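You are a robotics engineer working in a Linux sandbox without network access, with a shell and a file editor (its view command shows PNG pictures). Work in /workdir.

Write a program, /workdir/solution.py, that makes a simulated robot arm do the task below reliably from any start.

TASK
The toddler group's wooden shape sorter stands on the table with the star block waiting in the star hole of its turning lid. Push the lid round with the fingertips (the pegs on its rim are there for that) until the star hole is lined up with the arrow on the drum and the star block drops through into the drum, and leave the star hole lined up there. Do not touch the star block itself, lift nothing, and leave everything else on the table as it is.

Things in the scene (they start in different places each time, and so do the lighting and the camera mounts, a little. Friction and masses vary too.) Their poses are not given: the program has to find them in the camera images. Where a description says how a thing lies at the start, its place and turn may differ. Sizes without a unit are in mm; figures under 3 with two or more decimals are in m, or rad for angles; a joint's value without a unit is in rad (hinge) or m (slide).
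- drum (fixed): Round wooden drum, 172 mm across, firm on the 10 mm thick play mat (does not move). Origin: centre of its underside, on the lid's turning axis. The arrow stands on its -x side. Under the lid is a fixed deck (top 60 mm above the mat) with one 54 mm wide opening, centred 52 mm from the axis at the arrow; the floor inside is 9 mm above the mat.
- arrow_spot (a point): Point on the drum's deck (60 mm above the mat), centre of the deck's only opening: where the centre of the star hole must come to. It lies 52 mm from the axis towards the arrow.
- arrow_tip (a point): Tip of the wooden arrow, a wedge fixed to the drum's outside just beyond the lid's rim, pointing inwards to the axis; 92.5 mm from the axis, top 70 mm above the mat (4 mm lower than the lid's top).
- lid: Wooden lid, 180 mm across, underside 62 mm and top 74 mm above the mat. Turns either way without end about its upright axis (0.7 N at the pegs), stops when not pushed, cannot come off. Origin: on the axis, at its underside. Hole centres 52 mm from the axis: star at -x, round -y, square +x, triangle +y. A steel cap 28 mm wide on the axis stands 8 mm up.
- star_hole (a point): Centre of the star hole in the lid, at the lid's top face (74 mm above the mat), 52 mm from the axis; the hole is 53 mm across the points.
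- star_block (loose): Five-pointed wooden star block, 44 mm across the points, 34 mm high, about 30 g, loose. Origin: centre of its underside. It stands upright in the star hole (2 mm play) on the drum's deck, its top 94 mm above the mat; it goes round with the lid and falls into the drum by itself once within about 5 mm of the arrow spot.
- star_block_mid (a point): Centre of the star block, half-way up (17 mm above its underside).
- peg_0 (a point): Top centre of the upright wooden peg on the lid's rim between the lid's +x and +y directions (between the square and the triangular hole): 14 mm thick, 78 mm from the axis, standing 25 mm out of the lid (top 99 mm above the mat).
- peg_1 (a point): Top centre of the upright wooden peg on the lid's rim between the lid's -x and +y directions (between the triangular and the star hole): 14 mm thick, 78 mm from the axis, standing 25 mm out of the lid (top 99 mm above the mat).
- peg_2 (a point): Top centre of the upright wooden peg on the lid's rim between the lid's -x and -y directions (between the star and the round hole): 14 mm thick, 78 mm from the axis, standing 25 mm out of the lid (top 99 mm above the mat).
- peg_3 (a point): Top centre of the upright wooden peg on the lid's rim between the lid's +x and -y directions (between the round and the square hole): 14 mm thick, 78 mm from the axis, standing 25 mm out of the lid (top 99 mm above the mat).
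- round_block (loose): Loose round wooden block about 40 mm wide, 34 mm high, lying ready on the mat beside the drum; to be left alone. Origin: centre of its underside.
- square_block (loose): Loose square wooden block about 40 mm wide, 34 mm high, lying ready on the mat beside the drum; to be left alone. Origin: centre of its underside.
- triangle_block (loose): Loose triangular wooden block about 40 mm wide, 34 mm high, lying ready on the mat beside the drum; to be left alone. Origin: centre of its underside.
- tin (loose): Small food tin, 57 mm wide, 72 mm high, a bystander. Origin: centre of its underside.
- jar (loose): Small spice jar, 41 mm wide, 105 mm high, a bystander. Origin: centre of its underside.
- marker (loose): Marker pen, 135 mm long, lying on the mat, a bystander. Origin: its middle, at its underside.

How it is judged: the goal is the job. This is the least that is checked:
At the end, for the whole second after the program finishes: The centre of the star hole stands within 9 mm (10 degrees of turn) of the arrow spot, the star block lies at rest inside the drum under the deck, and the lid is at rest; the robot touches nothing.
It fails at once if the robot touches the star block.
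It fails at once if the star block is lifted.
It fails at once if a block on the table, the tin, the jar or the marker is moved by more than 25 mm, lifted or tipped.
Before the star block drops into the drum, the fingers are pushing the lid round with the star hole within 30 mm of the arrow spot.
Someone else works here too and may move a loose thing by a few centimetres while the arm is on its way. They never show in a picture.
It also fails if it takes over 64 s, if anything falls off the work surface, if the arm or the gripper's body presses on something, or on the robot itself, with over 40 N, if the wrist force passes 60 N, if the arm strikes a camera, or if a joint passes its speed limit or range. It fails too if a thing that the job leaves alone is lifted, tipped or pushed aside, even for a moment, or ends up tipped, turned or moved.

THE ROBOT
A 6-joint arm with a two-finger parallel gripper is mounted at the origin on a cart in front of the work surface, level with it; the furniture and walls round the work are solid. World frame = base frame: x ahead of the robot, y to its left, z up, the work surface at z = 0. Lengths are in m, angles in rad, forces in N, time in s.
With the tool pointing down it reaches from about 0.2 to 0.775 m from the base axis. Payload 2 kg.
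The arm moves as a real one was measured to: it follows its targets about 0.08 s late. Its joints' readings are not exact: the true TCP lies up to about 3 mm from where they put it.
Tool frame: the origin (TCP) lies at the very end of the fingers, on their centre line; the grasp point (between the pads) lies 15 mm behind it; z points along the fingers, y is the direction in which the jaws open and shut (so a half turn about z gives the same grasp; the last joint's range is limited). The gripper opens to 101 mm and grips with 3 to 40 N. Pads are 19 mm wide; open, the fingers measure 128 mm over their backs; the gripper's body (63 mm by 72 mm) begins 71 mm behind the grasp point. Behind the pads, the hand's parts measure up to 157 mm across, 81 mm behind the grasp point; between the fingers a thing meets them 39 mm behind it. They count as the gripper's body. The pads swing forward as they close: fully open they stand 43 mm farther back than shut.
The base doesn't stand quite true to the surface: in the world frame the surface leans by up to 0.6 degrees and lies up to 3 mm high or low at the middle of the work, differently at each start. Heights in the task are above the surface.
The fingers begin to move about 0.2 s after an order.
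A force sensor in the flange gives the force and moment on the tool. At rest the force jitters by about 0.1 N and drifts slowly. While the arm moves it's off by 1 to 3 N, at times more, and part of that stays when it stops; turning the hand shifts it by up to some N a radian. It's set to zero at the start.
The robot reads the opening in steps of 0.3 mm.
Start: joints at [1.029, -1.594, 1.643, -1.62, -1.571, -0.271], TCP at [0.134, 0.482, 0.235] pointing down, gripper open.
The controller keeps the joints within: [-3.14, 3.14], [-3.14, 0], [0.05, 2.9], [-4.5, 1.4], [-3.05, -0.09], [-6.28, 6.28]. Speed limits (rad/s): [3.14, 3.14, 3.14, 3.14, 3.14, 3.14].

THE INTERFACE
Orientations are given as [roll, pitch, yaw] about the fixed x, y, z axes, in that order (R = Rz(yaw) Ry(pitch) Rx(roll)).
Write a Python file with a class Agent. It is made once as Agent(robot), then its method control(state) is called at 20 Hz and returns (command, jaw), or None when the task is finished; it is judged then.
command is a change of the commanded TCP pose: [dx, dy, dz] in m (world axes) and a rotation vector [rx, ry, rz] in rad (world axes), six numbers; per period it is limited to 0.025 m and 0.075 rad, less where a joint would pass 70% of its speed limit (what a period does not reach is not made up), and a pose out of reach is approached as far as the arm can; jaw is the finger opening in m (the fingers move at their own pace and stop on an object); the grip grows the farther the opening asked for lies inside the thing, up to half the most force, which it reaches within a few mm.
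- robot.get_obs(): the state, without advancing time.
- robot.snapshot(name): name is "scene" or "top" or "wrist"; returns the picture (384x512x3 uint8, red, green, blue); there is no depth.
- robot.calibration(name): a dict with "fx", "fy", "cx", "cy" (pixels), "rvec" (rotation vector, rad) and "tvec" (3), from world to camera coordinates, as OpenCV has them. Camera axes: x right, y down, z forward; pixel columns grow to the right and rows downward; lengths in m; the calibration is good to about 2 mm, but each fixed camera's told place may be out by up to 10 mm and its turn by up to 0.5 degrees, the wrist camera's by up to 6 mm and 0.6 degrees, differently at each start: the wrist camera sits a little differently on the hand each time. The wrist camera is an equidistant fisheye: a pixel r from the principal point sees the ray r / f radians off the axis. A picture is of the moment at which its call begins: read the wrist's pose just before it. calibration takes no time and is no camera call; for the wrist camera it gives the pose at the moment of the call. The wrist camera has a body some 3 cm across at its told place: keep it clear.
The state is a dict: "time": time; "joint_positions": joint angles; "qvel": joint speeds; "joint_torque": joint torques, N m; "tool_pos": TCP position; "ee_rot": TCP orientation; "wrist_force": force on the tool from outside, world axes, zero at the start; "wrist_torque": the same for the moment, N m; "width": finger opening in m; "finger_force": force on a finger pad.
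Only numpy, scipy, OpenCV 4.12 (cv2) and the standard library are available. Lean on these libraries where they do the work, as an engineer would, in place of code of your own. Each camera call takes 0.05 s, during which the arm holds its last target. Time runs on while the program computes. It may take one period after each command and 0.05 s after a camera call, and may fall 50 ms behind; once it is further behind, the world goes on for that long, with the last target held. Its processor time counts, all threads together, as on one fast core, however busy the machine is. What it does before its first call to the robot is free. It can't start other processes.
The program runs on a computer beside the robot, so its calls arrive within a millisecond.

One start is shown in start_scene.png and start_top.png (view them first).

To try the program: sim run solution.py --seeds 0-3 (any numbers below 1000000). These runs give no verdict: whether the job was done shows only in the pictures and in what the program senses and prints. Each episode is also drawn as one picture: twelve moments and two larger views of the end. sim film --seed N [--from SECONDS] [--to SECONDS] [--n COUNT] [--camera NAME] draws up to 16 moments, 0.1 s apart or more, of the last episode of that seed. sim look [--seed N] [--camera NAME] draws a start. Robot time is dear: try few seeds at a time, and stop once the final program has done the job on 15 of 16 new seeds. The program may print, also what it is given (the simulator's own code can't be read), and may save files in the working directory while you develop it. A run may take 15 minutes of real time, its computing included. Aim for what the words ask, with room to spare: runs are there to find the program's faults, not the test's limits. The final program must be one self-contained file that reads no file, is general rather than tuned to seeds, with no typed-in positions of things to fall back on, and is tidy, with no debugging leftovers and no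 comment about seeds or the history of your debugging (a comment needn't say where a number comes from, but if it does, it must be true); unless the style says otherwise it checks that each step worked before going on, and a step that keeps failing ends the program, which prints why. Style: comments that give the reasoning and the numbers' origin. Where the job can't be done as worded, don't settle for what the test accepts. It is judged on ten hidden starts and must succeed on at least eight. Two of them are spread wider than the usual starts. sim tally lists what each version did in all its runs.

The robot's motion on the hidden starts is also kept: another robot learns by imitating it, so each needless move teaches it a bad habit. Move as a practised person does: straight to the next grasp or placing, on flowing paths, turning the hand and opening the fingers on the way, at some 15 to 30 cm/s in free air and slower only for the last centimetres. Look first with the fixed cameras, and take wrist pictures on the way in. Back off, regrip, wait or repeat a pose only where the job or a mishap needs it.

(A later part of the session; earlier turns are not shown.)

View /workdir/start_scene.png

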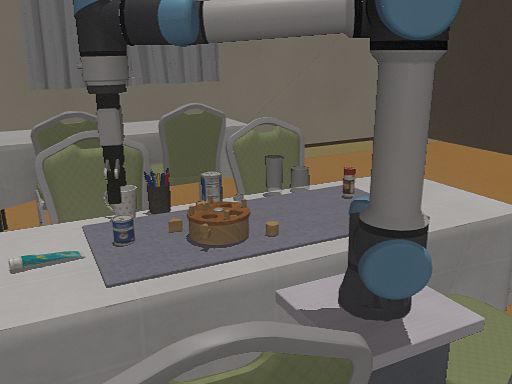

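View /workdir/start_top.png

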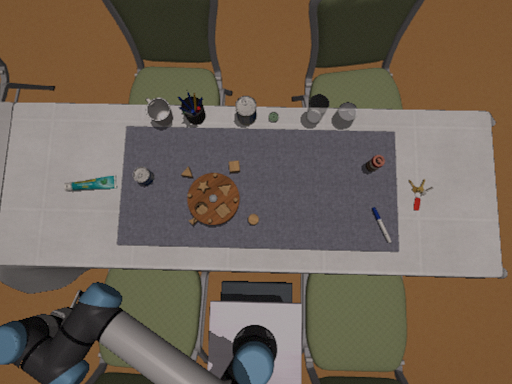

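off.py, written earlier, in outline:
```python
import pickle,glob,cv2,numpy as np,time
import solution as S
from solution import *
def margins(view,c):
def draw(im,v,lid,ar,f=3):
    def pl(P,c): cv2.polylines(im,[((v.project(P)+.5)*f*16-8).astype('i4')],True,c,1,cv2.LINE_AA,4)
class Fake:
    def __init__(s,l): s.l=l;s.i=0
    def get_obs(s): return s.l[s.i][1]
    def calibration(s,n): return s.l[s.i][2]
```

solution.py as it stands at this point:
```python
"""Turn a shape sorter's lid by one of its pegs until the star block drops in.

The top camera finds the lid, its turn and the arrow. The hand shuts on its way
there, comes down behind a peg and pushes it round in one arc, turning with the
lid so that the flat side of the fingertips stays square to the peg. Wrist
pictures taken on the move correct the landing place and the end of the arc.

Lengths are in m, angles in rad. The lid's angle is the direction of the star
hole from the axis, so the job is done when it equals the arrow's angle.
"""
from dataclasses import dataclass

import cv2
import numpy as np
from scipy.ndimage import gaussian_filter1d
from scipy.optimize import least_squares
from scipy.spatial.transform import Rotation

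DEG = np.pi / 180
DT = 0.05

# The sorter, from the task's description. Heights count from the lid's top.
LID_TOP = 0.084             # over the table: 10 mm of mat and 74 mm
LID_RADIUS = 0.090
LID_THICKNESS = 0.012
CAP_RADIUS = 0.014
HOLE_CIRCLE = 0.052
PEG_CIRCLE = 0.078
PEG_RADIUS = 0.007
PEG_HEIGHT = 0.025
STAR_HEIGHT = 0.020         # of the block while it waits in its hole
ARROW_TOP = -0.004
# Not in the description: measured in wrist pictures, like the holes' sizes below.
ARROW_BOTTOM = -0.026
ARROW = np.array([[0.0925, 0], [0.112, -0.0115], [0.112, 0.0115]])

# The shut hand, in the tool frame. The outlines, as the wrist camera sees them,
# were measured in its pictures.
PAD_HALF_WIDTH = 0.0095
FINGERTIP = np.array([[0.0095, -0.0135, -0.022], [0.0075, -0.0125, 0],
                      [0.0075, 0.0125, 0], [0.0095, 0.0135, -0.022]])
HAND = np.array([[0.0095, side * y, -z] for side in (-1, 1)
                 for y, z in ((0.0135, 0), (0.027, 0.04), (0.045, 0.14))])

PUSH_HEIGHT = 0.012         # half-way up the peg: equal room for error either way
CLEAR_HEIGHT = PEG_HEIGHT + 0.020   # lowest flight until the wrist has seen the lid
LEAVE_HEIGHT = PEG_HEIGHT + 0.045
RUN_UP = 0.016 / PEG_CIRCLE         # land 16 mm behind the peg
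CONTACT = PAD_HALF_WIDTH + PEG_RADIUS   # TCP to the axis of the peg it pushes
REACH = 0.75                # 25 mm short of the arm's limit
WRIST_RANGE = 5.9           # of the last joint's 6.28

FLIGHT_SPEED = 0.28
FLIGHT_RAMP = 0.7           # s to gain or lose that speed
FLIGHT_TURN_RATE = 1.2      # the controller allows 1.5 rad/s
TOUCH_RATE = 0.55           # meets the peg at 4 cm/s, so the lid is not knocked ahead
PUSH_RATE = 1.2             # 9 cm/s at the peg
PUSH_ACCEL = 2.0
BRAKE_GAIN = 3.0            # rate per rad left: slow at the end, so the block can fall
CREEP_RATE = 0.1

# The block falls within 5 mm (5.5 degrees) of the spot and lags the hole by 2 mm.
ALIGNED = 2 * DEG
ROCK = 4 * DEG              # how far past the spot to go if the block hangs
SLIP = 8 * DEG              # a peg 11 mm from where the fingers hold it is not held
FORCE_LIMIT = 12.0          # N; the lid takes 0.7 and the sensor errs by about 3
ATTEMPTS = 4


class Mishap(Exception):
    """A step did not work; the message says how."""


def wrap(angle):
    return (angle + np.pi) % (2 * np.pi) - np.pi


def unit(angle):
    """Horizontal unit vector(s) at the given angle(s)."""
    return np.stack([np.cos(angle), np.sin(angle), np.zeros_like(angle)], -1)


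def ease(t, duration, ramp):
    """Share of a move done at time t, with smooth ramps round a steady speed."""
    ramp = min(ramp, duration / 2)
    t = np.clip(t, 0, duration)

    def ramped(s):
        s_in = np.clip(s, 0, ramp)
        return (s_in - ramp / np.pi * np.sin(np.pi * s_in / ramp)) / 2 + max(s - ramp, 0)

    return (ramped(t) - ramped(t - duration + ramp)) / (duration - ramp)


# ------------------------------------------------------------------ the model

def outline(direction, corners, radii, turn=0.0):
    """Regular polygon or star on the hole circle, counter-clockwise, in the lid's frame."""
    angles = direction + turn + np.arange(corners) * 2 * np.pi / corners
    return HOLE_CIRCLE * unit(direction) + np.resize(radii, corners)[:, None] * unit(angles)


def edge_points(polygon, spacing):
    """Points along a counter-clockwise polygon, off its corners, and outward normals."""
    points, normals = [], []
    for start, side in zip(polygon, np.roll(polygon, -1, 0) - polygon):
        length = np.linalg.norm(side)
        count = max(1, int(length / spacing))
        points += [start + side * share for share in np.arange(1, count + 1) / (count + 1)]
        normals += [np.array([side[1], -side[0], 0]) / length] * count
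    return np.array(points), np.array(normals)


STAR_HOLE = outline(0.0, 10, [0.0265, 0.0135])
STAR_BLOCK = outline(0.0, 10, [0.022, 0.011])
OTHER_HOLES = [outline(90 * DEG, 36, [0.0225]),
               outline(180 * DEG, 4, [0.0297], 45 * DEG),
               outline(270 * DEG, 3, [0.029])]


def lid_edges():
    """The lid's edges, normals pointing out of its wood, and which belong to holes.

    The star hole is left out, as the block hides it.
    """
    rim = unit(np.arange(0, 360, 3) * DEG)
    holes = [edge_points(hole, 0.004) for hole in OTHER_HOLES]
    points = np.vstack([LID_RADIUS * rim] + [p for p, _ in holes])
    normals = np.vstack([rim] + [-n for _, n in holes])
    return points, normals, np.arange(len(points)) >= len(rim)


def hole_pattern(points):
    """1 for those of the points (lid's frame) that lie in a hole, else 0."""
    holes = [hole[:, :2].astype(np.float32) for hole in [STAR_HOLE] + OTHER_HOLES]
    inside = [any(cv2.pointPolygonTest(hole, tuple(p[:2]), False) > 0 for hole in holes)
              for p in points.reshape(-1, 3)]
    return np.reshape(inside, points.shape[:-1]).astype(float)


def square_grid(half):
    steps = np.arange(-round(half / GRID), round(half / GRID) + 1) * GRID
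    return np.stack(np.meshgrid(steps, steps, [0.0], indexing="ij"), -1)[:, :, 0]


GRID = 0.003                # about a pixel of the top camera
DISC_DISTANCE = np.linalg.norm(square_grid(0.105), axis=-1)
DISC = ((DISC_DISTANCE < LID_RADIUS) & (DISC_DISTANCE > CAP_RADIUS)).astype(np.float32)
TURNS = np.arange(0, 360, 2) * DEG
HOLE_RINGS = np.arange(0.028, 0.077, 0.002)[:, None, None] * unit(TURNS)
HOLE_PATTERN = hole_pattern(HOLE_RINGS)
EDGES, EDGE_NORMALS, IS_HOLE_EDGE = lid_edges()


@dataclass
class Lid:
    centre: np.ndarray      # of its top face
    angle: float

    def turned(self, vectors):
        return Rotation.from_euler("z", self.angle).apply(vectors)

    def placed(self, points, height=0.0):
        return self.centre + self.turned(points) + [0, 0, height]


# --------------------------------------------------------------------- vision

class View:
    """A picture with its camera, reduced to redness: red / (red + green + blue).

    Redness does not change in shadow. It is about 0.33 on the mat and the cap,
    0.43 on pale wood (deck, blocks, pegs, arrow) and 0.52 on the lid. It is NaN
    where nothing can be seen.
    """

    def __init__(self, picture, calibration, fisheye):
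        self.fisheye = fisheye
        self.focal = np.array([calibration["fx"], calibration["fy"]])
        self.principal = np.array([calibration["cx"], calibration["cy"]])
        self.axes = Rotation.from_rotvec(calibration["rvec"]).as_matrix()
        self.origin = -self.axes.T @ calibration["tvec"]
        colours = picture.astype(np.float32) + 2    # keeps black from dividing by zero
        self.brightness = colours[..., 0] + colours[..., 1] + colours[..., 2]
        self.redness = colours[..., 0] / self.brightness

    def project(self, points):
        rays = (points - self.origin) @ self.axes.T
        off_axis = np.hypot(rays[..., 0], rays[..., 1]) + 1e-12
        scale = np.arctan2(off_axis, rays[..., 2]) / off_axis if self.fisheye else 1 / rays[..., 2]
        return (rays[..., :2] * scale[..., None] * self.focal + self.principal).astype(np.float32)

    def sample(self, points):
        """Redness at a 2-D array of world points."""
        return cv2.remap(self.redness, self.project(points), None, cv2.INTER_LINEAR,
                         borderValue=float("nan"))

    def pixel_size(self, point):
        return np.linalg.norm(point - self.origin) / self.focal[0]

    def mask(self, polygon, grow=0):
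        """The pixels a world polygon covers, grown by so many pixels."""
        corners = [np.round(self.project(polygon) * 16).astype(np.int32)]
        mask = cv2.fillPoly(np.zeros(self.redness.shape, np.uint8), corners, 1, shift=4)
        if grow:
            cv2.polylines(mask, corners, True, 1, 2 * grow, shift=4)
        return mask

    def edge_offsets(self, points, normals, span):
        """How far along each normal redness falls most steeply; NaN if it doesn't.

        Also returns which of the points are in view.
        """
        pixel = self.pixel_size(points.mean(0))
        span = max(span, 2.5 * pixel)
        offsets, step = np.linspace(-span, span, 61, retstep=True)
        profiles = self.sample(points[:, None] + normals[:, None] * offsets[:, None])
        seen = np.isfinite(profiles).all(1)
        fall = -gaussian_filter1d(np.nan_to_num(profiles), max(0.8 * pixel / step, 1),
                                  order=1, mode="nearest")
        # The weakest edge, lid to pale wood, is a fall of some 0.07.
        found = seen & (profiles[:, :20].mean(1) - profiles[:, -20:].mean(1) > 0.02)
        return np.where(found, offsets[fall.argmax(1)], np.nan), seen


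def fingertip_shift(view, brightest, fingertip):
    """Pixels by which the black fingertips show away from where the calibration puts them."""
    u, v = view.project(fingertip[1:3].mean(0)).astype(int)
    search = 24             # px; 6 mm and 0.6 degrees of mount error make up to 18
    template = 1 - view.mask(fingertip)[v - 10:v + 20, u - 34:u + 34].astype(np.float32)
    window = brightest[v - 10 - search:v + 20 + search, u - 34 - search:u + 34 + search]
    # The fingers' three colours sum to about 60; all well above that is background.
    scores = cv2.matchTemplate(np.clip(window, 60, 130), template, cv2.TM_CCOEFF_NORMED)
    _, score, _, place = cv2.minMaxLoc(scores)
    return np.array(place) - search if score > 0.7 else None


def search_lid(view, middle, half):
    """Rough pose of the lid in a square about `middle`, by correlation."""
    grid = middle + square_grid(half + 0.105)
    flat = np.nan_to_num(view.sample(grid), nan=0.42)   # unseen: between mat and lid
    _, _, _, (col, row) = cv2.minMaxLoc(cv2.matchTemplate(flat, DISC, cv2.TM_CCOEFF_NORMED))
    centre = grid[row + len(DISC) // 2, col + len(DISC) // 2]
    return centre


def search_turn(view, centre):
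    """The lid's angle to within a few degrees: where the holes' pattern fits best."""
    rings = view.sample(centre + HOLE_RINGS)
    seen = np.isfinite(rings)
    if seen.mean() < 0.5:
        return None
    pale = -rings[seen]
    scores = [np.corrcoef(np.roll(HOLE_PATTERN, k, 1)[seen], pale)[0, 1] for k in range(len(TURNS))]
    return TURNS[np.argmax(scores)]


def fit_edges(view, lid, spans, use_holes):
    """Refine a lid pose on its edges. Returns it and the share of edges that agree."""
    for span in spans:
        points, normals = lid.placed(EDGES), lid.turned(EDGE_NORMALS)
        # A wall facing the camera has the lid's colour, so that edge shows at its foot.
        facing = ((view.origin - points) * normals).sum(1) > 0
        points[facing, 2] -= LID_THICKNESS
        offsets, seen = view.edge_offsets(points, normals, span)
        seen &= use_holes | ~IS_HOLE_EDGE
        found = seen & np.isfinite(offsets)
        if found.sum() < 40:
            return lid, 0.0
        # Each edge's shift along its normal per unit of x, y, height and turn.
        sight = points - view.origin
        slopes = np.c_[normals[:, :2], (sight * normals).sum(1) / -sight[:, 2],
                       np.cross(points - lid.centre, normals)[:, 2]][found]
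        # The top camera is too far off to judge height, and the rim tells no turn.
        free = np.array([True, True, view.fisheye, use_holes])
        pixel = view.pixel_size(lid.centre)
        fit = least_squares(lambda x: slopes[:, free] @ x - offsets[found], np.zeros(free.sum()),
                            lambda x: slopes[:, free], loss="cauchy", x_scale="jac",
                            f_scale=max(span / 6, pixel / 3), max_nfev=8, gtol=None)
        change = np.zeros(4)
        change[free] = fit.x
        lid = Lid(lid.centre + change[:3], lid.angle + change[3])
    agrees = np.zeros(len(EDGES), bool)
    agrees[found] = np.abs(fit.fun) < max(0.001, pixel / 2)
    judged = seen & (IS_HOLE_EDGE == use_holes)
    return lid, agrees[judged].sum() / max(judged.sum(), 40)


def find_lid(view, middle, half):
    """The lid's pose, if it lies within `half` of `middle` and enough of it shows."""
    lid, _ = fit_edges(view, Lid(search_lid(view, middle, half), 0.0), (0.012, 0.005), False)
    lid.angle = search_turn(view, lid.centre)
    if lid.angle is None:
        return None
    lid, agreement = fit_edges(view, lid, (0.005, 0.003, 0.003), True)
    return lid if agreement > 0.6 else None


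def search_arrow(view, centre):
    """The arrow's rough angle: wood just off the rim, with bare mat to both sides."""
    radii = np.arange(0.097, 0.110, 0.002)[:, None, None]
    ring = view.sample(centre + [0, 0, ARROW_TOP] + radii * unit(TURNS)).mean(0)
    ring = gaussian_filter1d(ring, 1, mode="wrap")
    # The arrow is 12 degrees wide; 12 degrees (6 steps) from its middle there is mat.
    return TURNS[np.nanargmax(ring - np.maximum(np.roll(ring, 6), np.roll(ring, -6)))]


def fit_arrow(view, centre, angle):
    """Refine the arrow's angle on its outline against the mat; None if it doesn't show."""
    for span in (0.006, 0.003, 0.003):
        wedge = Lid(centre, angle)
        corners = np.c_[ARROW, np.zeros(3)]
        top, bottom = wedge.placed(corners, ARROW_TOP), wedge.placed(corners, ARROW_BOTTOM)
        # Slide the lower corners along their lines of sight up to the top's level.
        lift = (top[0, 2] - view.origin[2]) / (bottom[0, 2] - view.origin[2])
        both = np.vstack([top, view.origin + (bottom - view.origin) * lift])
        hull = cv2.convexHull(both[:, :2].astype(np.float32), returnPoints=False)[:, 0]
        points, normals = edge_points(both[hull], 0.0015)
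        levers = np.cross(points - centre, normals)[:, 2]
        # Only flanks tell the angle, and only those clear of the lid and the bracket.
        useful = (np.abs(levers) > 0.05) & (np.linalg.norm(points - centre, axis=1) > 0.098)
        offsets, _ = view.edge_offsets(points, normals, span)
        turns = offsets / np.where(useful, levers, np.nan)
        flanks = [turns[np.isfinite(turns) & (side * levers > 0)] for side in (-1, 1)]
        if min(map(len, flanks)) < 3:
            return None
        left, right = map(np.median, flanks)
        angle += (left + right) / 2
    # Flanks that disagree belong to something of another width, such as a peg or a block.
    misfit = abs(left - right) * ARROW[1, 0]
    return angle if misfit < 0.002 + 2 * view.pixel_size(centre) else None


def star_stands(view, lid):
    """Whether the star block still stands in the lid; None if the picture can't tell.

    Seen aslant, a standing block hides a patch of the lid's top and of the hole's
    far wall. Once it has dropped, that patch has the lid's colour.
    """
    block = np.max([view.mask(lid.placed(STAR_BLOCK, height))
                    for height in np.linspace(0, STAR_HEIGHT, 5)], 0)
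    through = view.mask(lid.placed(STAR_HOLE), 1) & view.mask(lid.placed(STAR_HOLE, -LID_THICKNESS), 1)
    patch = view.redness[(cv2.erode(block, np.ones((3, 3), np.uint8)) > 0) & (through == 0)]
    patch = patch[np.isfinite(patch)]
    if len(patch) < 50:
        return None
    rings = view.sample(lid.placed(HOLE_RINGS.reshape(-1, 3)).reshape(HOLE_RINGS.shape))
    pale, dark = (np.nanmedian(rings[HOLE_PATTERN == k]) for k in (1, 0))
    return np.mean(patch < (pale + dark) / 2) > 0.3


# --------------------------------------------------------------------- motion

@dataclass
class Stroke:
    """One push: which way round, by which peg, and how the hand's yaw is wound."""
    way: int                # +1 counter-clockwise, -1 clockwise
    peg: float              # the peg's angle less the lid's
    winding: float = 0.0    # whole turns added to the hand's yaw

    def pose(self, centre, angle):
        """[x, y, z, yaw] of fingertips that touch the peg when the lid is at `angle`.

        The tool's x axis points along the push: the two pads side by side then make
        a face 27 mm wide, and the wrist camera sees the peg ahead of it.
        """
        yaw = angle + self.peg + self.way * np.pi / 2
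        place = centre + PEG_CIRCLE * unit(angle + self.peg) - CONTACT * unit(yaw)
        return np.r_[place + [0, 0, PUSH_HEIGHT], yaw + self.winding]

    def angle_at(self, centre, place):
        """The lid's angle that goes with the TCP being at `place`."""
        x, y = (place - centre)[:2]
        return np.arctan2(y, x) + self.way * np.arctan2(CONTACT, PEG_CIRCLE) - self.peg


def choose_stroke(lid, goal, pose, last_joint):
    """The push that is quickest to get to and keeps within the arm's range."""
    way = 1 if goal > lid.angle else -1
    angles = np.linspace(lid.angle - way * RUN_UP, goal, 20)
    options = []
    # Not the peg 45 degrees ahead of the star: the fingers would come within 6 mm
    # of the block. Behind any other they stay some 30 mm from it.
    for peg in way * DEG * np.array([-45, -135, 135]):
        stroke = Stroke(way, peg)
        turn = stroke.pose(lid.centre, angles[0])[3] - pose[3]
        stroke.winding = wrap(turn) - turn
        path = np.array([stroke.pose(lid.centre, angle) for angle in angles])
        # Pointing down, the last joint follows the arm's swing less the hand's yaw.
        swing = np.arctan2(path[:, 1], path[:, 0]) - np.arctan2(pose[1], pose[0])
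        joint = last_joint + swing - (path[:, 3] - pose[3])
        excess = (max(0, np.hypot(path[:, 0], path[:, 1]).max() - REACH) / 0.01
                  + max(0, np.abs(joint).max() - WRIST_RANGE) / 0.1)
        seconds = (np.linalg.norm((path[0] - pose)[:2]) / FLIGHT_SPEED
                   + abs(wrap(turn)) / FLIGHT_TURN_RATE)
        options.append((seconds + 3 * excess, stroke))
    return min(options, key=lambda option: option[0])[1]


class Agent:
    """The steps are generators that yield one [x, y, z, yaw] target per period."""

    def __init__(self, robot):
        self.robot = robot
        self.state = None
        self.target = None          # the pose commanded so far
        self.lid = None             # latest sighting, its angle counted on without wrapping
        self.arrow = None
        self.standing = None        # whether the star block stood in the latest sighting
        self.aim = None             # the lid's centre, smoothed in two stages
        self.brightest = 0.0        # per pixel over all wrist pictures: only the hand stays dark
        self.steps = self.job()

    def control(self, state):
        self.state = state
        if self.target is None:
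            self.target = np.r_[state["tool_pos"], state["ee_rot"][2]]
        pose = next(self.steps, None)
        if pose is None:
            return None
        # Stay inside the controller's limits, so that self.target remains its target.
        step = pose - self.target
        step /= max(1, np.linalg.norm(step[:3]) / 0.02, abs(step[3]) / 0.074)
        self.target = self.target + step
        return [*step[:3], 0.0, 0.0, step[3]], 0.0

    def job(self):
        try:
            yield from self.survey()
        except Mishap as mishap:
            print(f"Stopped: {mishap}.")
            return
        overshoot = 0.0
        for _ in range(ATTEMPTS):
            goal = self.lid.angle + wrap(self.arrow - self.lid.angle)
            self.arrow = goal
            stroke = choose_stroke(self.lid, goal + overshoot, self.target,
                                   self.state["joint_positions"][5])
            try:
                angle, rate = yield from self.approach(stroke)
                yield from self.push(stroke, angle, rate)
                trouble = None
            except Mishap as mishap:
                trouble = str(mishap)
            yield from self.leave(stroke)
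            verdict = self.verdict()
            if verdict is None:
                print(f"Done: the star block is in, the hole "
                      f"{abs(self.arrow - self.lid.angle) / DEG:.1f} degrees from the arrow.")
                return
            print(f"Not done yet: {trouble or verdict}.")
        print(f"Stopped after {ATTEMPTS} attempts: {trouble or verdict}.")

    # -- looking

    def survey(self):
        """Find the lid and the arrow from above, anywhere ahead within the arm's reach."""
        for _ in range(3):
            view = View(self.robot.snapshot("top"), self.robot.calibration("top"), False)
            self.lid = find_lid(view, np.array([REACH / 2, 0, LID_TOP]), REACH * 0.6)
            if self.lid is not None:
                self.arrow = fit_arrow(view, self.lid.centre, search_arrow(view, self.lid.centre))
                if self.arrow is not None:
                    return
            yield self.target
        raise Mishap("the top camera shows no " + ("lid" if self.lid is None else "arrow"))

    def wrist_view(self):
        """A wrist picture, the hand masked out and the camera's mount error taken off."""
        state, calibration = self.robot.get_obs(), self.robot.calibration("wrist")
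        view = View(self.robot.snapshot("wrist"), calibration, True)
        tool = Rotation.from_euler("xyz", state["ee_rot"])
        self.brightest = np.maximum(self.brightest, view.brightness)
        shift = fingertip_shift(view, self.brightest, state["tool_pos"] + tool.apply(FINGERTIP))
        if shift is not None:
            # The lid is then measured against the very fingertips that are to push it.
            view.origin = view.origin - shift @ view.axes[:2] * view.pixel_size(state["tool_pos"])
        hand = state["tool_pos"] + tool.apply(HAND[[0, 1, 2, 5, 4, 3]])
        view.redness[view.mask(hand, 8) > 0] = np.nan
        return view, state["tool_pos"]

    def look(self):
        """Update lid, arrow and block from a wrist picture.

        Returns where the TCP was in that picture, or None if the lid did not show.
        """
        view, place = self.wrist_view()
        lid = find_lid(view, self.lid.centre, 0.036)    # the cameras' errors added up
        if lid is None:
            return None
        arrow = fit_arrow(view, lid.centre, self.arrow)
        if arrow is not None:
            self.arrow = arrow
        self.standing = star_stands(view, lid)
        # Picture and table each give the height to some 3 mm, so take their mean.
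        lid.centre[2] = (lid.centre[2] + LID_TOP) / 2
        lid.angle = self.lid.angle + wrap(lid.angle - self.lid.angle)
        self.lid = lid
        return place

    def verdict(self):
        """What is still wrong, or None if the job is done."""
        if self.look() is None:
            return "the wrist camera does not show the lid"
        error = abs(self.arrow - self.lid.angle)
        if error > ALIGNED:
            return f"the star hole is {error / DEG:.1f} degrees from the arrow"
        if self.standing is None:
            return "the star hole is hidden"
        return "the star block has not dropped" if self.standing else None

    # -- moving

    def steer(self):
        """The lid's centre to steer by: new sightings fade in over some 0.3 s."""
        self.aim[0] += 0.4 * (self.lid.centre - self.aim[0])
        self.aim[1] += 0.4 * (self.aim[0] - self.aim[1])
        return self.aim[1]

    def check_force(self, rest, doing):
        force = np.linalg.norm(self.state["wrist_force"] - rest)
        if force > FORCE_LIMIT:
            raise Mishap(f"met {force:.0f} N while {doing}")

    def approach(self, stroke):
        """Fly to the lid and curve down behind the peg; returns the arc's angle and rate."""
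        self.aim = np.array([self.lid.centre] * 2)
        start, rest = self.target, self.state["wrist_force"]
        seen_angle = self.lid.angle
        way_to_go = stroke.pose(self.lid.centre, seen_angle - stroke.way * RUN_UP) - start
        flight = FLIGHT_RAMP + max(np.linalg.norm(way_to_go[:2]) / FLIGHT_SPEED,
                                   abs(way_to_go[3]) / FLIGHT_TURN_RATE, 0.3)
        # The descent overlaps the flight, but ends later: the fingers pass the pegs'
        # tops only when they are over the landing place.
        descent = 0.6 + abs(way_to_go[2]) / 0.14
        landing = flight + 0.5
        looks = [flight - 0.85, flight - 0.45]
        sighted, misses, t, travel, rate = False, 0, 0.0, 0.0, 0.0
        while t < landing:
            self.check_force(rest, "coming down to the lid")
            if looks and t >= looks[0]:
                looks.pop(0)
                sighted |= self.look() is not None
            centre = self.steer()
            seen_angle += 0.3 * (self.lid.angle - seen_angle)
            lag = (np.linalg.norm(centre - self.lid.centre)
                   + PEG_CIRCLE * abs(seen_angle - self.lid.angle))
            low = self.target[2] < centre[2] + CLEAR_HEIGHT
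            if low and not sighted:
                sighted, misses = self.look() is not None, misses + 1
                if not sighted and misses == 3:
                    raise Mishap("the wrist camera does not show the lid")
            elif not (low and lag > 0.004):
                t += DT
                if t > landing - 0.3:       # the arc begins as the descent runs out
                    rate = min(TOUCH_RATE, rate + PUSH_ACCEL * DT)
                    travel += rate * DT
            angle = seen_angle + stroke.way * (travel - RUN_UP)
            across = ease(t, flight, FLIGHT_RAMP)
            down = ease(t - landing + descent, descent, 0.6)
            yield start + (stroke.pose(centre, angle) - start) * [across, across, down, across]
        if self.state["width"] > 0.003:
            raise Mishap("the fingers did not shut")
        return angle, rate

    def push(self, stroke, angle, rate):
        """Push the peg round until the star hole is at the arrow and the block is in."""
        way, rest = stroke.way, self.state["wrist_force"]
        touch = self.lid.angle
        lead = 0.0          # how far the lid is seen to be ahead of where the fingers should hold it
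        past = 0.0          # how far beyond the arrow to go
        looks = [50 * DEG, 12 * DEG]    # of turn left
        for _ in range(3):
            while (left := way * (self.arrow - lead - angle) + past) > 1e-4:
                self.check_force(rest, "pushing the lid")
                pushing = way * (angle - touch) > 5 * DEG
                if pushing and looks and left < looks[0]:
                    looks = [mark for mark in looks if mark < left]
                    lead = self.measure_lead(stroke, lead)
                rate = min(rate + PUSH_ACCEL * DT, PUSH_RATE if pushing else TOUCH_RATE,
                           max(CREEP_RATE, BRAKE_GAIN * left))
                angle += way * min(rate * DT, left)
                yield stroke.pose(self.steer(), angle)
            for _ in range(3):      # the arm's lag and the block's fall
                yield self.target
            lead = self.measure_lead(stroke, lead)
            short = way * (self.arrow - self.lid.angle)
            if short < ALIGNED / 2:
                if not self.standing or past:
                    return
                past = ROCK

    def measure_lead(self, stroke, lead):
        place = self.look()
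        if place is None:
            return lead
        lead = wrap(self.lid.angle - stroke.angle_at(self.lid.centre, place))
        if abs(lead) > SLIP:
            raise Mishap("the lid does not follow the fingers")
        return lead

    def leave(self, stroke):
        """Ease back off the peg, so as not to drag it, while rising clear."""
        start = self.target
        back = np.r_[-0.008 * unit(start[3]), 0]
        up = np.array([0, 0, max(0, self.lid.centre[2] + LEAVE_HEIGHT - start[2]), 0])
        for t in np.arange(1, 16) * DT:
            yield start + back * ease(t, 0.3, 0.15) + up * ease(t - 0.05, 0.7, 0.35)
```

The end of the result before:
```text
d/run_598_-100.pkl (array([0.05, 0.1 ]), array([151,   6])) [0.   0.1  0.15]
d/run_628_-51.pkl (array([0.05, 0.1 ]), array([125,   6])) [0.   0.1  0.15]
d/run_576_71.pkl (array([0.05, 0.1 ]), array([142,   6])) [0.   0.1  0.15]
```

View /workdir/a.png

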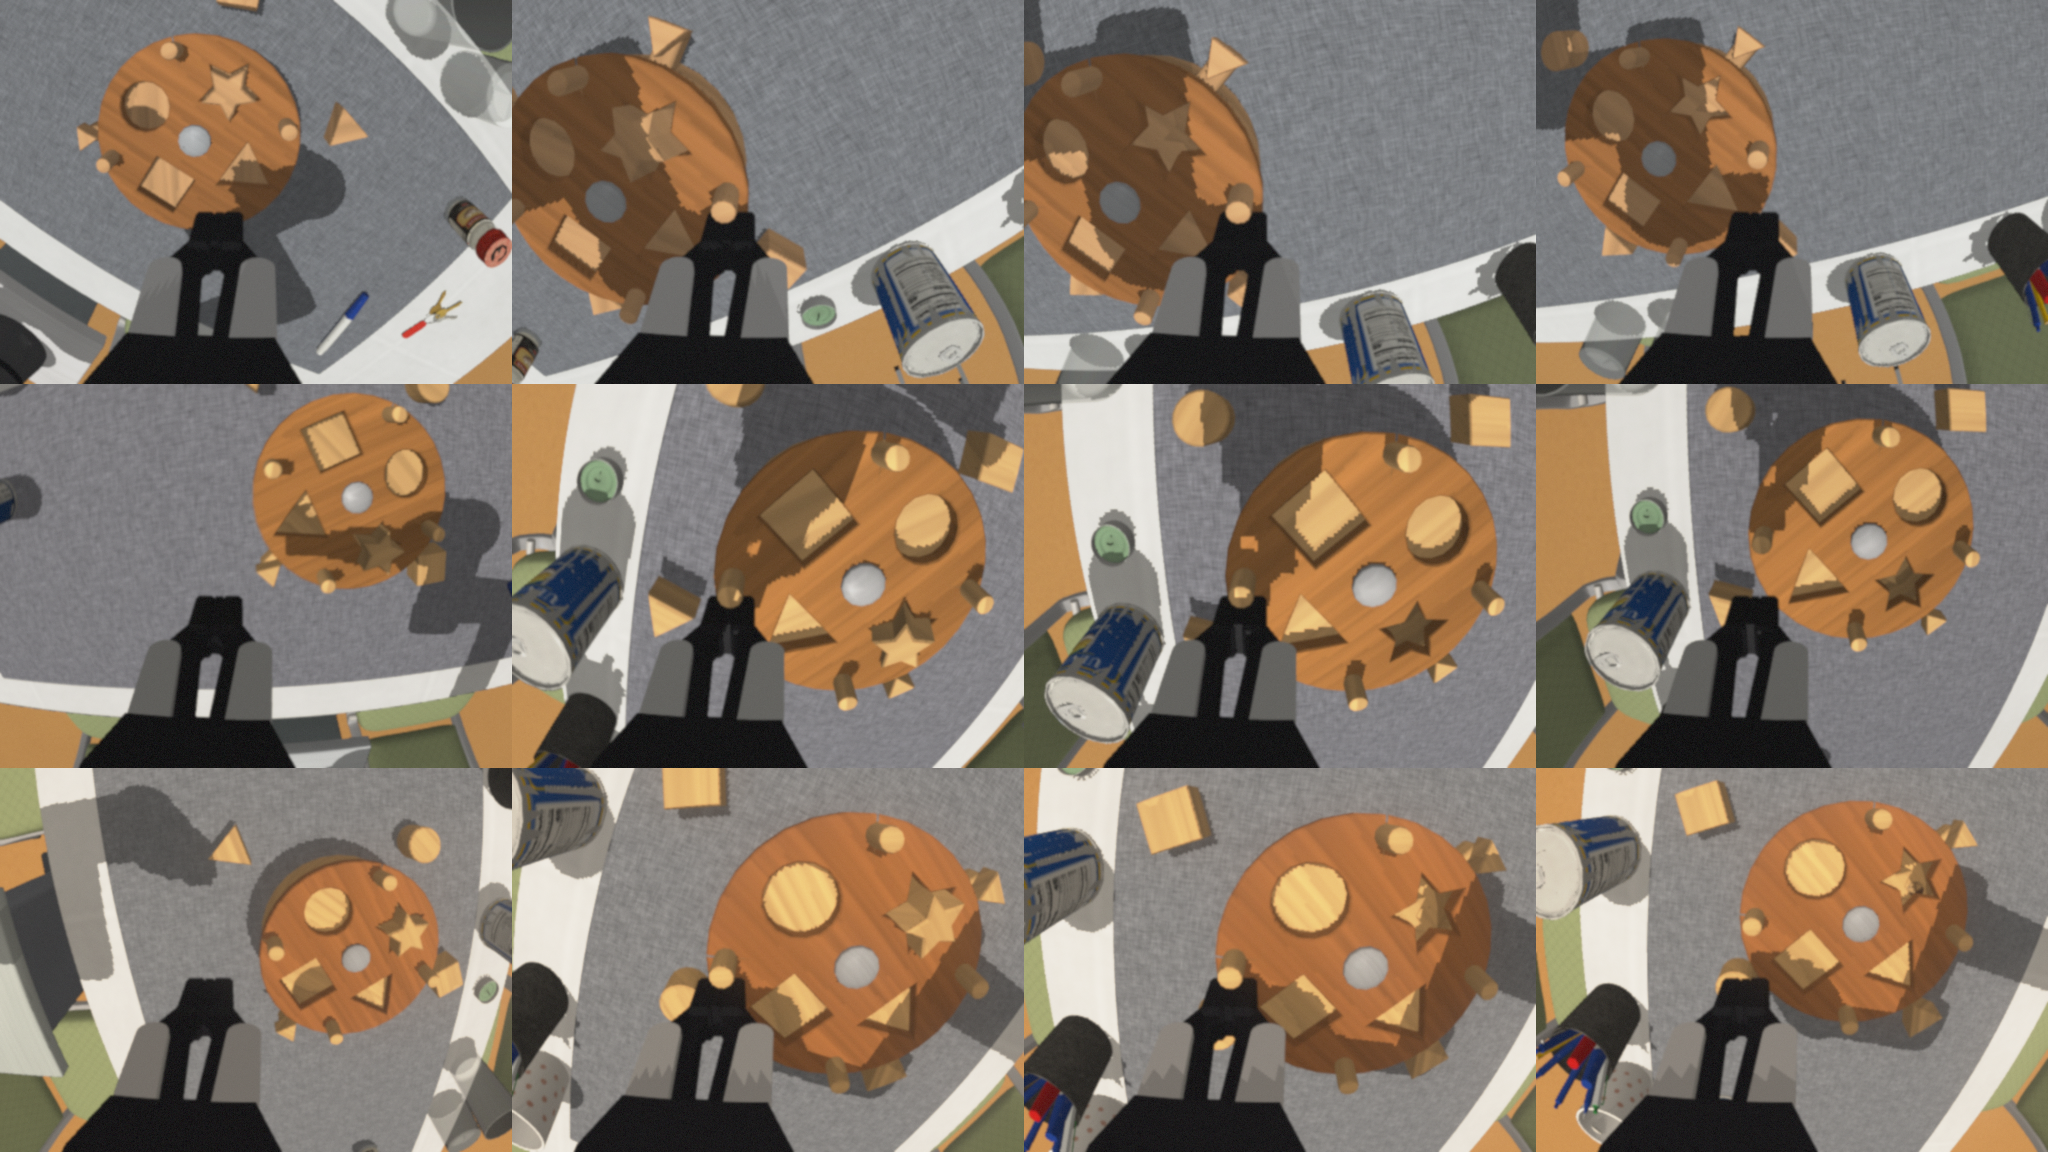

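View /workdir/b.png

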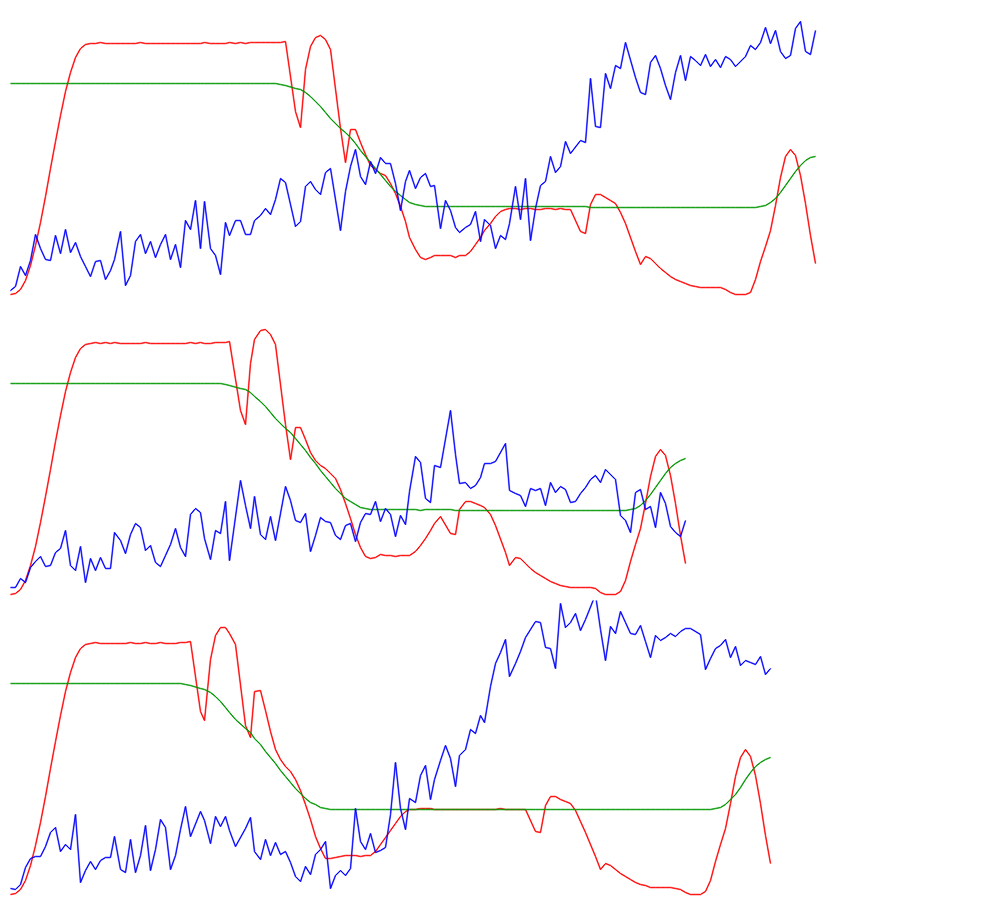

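```bash
cd /workdir; python3 - <<'E'
s=open('solution.py').read()
def rep(a,b):
    global s
    assert s.count(a)==1,(s.count(a),a)
    s=s.replace(a,b)
rep('from dataclasses import dataclass\n','from collections import deque\nfrom dataclasses import dataclass\n')
rep('BRAKE_GAIN = 3.0 ','BRAKE_GAIN = 4.0 ');rep('CREEP_RATE = 0.1\n','CREEP_RATE = 0.15\n')
rep('''ALIGNED = 2 * DEG
ROCK = 4 * DEG              # how far past the spot to go if the block hangs
''','''CLOSE_ENOUGH = 1 * DEG      # 0.9 mm at the hole: not worth pushing on for
ALIGNED = 3 * DEG           # 2.7 mm: beyond this the lid is turned again
ROCK = 5 * DEG              # how far past the spot to go if the block hangs
''')
rep('FORCE_LIMIT = 12.0          # N; the lid takes 0.7 and the sensor errs by about 3','FORCE_JUMP = 12.0           # N in 0.4 s; the lid takes 0.7 and the sensor errs by about 3')
rep('''    centre = grid[row + len(DISC) // 2, col + len(DISC) // 2]
    return centre
''','''    return grid[row + len(DISC) // 2, col + len(DISC) // 2]
''')
rep('"""Rough pose of the lid in a square about `middle`, by correlation."""','"""The lid\'s rough centre in a square about `middle`: where a red ring fits best."""')
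rep('''    lid.angle = search_turn(view, lid.centre)
    if lid.angle is None:
        return None
    lid, agreement = fit_edges(view, lid, (0.005, 0.003, 0.003), True)
    return lid if agreement > 0.6 else None
''','''    angle = search_turn(view, lid.centre)
    if angle is None:
        return None
    # The four holes are much alike in size, so the pattern may fit a quarter turn out.
    # Their edges settle it: over 70 % agree with the right turn, under 30 % with another.
    for quarter in range(4):
        guess = Lid(lid.centre, angle + quarter * np.pi / 2)
        fitted, agreement = fit_edges(view, guess, (0.005, 0.003, 0.003), True)
        if agreement > 0.55:
            return fitted
    return None
''')
rep('''        self.steps = self.job()
''','''        self.mount_shift = np.zeros(2)      # px by which the wrist camera's mount is out
        self.forces = deque(maxlen=8)       # the last 0.4 s
        self.steps = self.job()
''')
rep('''        self.state = state
        if self.target''','''        self.state = state
        self.forces.append(state["wrist_force"])
        if self.target''')
rep('''        overshoot = 0.0
''','')
rep('''            goal = self.lid.angle + wrap(self.arrow - self.lid.angle)
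            self.arrow = goal
            stroke = choose_stroke(self.lid, goal + overshoot, self.target,
''','''            self.arrow = self.lid.angle + wrap(self.arrow - self.lid.angle)     # the short way
            stroke = choose_stroke(self.lid, self.arrow, self.target,
''')
rep('self.leave(stroke)','self.leave()');rep('def leave(self, stroke)','def leave(self)')
rep('''        self.brightest = np.maximum(self.brightest, view.brightness)
        shift = fingertip_shift(view, self.brightest, state["tool_pos"] + tool.apply(FINGERTIP))
        if shift is not None:
            # The lid is then measured against the very fingertips that are to push it.
            view.origin = view.origin - shift @ view.axes[:2] * view.pixel_size(state["tool_pos"])
        hand = state["tool_pos"] + tool.apply(HAND[[0, 1, 2, 5, 4, 3]])
        view.redness[view.mask(hand, 8) > 0] = np.nan
        return view, state["tool_pos"]
''','''        place = state["tool_pos"]
        # The fingertips show whole only when shut, and above the pegs that would hide them.
        if state["width"] < SHUT and place[2] > LID_TOP + CLEAR_HEIGHT:
            self.brightest = np.maximum(self.brightest, view.brightness)
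            shift = fingertip_shift(view, self.brightest, place + tool.apply(FINGERTIP))
            if shift is not None:
                self.mount_shift = shift
        # This way the lid is measured against the very fingertips that are to push it.
        view.origin = view.origin - self.mount_shift @ view.axes[:2] * view.pixel_size(place)
        view.redness[view.mask(place + tool.apply(HAND), 8) > 0] = np.nan
        return view, place
''')
rep('''HAND = np.array([[0.0095, side * y, -z] for side in (-1, 1)
                 for y, z in ((0.0135, 0), (0.027, 0.04), (0.045, 0.14))])
''','''HAND = np.array([[0.0095, -0.045, -0.14], [0.0095, -0.027, -0.04], [0.0095, -0.0135, 0],
                 [0.0095, 0.0135, 0], [0.0095, 0.027, -0.04], [0.0095, 0.045, -0.14]])
SHUT = 0.002                # any opening below this
''')
rep('self.state["width"] > 0.003','self.state["width"] > SHUT')
rep('''        if arrow is not None:
            self.arrow = arrow
''','''        # The arrow is fixed and was known to a degree or two: a jump is something else.
        if arrow is not None and abs(arrow - self.arrow) < 4 * DEG:
            self.arrow = arrow
''')
rep('''    def check_force(self, rest, doing):
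        force = np.linalg.norm(self.state["wrist_force"] - rest)
        if force > FORCE_LIMIT:
''','''    def check_force(self, doing):
        """The sensor's zero wanders by several N as the hand turns, so watch for a jump."""
        force = np.linalg.norm(self.forces[-1] - self.forces[0])
        if force > FORCE_JUMP:
''')
rep('start, rest = self.target, self.state["wrist_force"]','start = self.target')
rep('way, rest = stroke.way, self.state["wrist_force"]','way = stroke.way')
s=s.replace('check_force(rest, ','check_force(')
rep('looks = [flight - 0.85, flight - 0.45]','looks = [flight - 0.55, flight - 0.2]   # the lid is in view and the hand is slowing')
rep('short < ALIGNED / 2','short < CLOSE_ENOUGH')
open('solution.py','w').write(s)
E
cat > off3.py <<'E'
from off import *
import os,sys
fs=sorted(glob.glob('d/run_*'),key=os.path.getmtime)[-int(sys.argv[1]):]
ims=[]
for f in fs:
    l,T=pickle.load(open(f,'rb'));r=Fake(l);A=Agent(r);list(A.survey());A.arrow=A.lid.angle+wrap(A.arrow-A.lid.angle);o=[]
    F=np.array([s['wrist_force'] for s,_ in T]);print(f,'max jump',np.linalg.norm(F[7:]-F[:-7],axis=1).max().round(1),'shut at',next(s['time'] for s,_ in T if s['width']<.002))
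    for r.i in range(1,len(l)):
        if A.look() is None: o.append('miss');continue
        v,_=A.wrist_view();lid=find_lid(v,A.lid.centre,.036)
        block = np.max([v.mask(lid.placed(STAR_BLOCK, h)) for h in np.linspace(0, STAR_HEIGHT, 5)], 0)
        th = v.mask(lid.placed(STAR_HOLE), 1) & v.mask(lid.placed(STAR_HOLE, -LID_THICKNESS), 1)
        p = v.redness[(cv2.erode(block, np.ones((3, 3), np.uint8)) > 0) & (th == 0)];p=p[np.isfinite(p)]
        rings = v.sample(lid.placed(HOLE_RINGS.reshape(-1, 3)).reshape(HOLE_RINGS.shape))
        pale, dark = (np.nanmedian(rings[HOLE_PATTERN == k]) for k in (1, 0))
        o.append('%d:%.2f a%.2f'%(len(p),np.mean(p<(pale+dark)/2) if len(p) else -1,fit_edges(v,lid,(.003,),True)[1]))
    print('   ',o,A.mount_shift,'pale %.3f lid %.3f'%(pale,dark))
    f_=5;u,w=v.project(lid.placed(STAR_HOLE).mean(0));im=(255*(l[-1][3]/255)**.7).astype('u1');im=cv2.resize(im,None,fx=f_,fy=f_,interpolation=cv2.INTER_CUBIC)
    cv2.polylines(im,[((v.project(lid.placed(STAR_BLOCK,-.031))+.5)*f_*16-8).astype('i4')],True,(0,255,255),1,cv2.LINE_AA,4)
    ims.append(cv2.getRectSubPix(im,(450,450),(float(u*f_),float(w*f_))))
while len(ims)%4: ims.append(0*ims[0])
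cv2.imwrite('a.png',np.vstack([np.hstack(ims[i:i+4]) for i in range(0,len(ims),4)])[:,:,::-1])
E
cat solution.py hook.py > dev.py; sim run dev.py --seeds 3-7; python3 off3.py 8
```

View /workdir/a.png

```text
seed 3: ran (8.45 s)
  peaks (forces smoothed over 0.04 s; joint_speed as a share of its limit): {'wrist_N': 2.89, 'joint_speed': 0.43}
  printed:
      stroke -1 -135 [ 573.8 -126.1   84. ] lid 285.5 arrow 188.6
      t2.70 [ 573.4 -120.5   82.5] lid 285.4 arrow 188.6 True z0.211
      t3.10 [ 573.3 -119.2   83.2] lid 285.3 arrow 188.6 True z0.162
      t4.85 [ 573.7 -120.1   83.4] lid 241.2 arrow 188.6 True z0.095
         lead -1.2
      t5.45 [ 573.1 -120.6   83.3] lid 203.4 arrow 188.9 True z0.095
         lead -1.0
      t6.30 [ 572.9 -120.9   83.3] lid 189.0 arrow 189.0 False z0.095
         lead -0.9
      t7.10 [ 572.9 -120.5   83.1] lid 188.9 arrow 189.0 False z0.153
    Done: the star block is in, the hole 0.1 degrees from the arrow.
seed 4: ran (7.95 s)
  peaks (forces smoothed over 0.04 s; joint_speed as a share of its limit): {'wrist_N': 2.83, 'joint_speed': 0.38}
  printed:
      stroke -1 -135 [513.1  -4.   84. ] lid 231.8 arrow 131.8
      t2.15 [519.   -9.6  82.7] lid 232.1 arrow 131.0 True z0.207
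      t2.55 [518.7  -8.5  83.3] lid 232.0 arrow 131.0 True z0.158
      t4.35 [519.3  -6.7  83.7] lid 186.4 arrow 131.0 True z0.095
         lead 1.0
      t5.00 [520.5  -5.9  83.7] lid 145.2 arrow 132.0 True z0.096
         lead 0.9
      t5.80 [520.9  -5.8  83.7] lid 132.4 arrow 132.1 False z0.096
         lead 1.1
      t6.60 [521.   -5.6  83.4] lid 132.3 arrow 132.1 False z0.153
    Done: the star block is in, the hole 0.2 degrees from the arrow.
seed 5: ran (7.45 s)
  peaks (forces smoothed over 0.04 s; joint_speed as a share of its limit): {'wrist_N': 2.84, 'joint_speed': 0.36}
  printed:
      stroke -1 -135 [584.2  79.7  84. ] lid 223.4 arrow 155.6
      t2.15 [584.3  77.4  82.7] lid 223.0 arrow 153.8 True z0.205
      t2.55 [584.1  78.7  82.9] lid 223.0 arrow 153.8 True z0.156
      t3.90 [584.   79.8  83.4] lid 207.5 arrow 153.8 True z0.095
         lead 0.5
      t4.50 [584.6  80.7  83.5] lid 170.2 arrow 155.0 True z0.095
         lead 0.4
      t5.30 [585.   81.   83.6] lid 155.1 arrow 155.1 False z0.095
         lead 0.5
      t6.10 [584.7  80.9  83.4] lid 155.1 arrow 155.1 False z0.153
    Done: the star block is in, the hole 0.0 degrees from the arrow.
seed 6: ran (8.8 s)
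  peaks (forces smoothed over 0.04 s; joint_speed as a share of its limit): {'wrist_N': 2.83, 'joint_speed': 0.43}
  printed:
      stroke -1 -135 [610.2  28.5  84. ] lid 303.7 arrow 166.5
      t2.45 [609.8  29.7  86. ] lid 303.4 arrow 164.8 True z0.205
      t2.85 [609.5  30.8  86.4] lid 303.5 arrow 164.9 True z0.157
      t5.20 [610.2  29.   87.1] lid 219.1 arrow 164.9 True z0.098
         lead -0.7
      t5.80 [609.5  28.3  87.3] lid 180.8 arrow 165.4 True z0.099
         lead -0.7
      t6.65 [609.2  28.2  87.2] lid 165.3 arrow 165.6 False z0.099
         lead -0.9
      t7.45 [609.1  28.4  87. ] lid 165.2 arrow 165.6 False z0.157
    Done: the star block is in, the hole 0.4 degrees from the arrow.
seed 7: ran (7.95 s)
  peaks (forces smoothed over 0.04 s; joint_speed as a share of its limit): {'wrist_N': 2.91, 'joint_speed': 0.35}
  printed:
      stroke 1 -45 [487.7 178.7  84. ] lid 47.4 arrow 149.3
      t2.15 [485.3 176.4  85.2] lid 47.5 arrow 148.1 True z0.209
      t2.55 [485.  176.5  85.3] lid 47.3 arrow 148.2 True z0.161
      t4.35 [485.3 176.8  85.6] lid 93.4 arrow 148.2 True z0.097
         lead -0.2
      t5.00 [485.5 177.2  85.7] lid 134.4 arrow 147.7 True z0.098
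         lead -0.3
      t5.80 [485.6 177.4  85.8] lid 147.5 arrow 148.4 False z0.098
         lead -0.4
      t6.60 [486.1 177.3  85.3] lid 147.4 arrow 148.3 False z0.155
    Done: the star block is in, the hole 0.9 degrees from the arrow.
seed 3 drawn, picture: /workdir/pics/film_19_3.png
seed 4 drawn, picture: /workdir/pics/film_19_4.png
seed 5 drawn, picture: /workdir/pics/film_19_5.png
seed 6 drawn, picture: /workdir/pics/film_19_6.png
seed 7 drawn, picture: /workdir/pics/film_19_7.png
5 run
d/run_598_-100.pkl max jump 3.7 shut at 1.05
    ['228:1.00 a0.77', '105:0.98 a0.85', '1298:0.88 a0.83', '1328:0.84 a0.80', '1354:0.00 a0.86', '542:0.00 a0.89'] [6 7] pale 0.425 lid 0.466
d/run_628_-51.pkl max jump 3.9 shut at 1.05
    ['375:1.00 a0.75', '451:1.00 a0.87', '1316:0.98 a0.87', '1307:0.84 a0.85', '1297:0.10 a0.89', '742:0.10 a0.84'] [6 7] pale 0.433 lid 0.487
d/run_576_71.pkl max jump 4.3 shut at 1.05
    ['379:0.99 a0.60', '507:0.98 a0.68', '1447:0.85 a0.85', '1405:0.96 a0.78', '1419:0.01 a0.82', '625:0.02 a0.85'] [-5 15] pale 0.440 lid 0.498
d/run_584_79.pkl max jump 3.6 shut at 1.05
    ['407:1.00 a0.71', '681:1.00 a0.81', '1291:0.99 a0.74', '1284:0.84 a0.80', '1276:0.06 a0.80', '691:0.07 a0.82'] [ 7 -8] pale 0.428 lid 0.485
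d/run_573_-126.pkl max jump 3.1 shut at 1.05
    ['442:1.00 a0.75', '665:1.00 a0.86', '1284:0.98 a0.84', '1313:0.88 a0.77', '1302:0.07 a0.76', '711:0.08 a0.77'] [3 2] pale 0.419 lid 0.478
d/run_513_-3.pkl max jump 4.2 shut at 1.05
    ['421:1.00 a0.78', '678:1.00 a0.91', '1313:0.99 a0.86', '1292:0.85 a0.85', '1290:0.09 a0.86', '692:0.14 a0.84'] [ 4 -3] pale 0.432 lid 0.479
d/run_610_28.pkl max jump 4.2 shut at 1.05
    ['489:1.00 a0.80', '744:1.00 a0.83', '1348:0.98 a0.93', '1357:0.82 a0.90', '1358:0.06 a0.89', '731:0.04 a0.87'] [6 3] pale 0.428 lid 0.478
d/run_487_178.pkl max jump 3.9 shut at 1.05
    ['198:1.00 a0.82', '456:1.00 a0.75', '1277:0.97 a0.79', '1264:0.83 a0.79', '1275:0.09 a0.79', '482:0.10 a0.69'] [0 2] pale 0.436 lid 0.484
```

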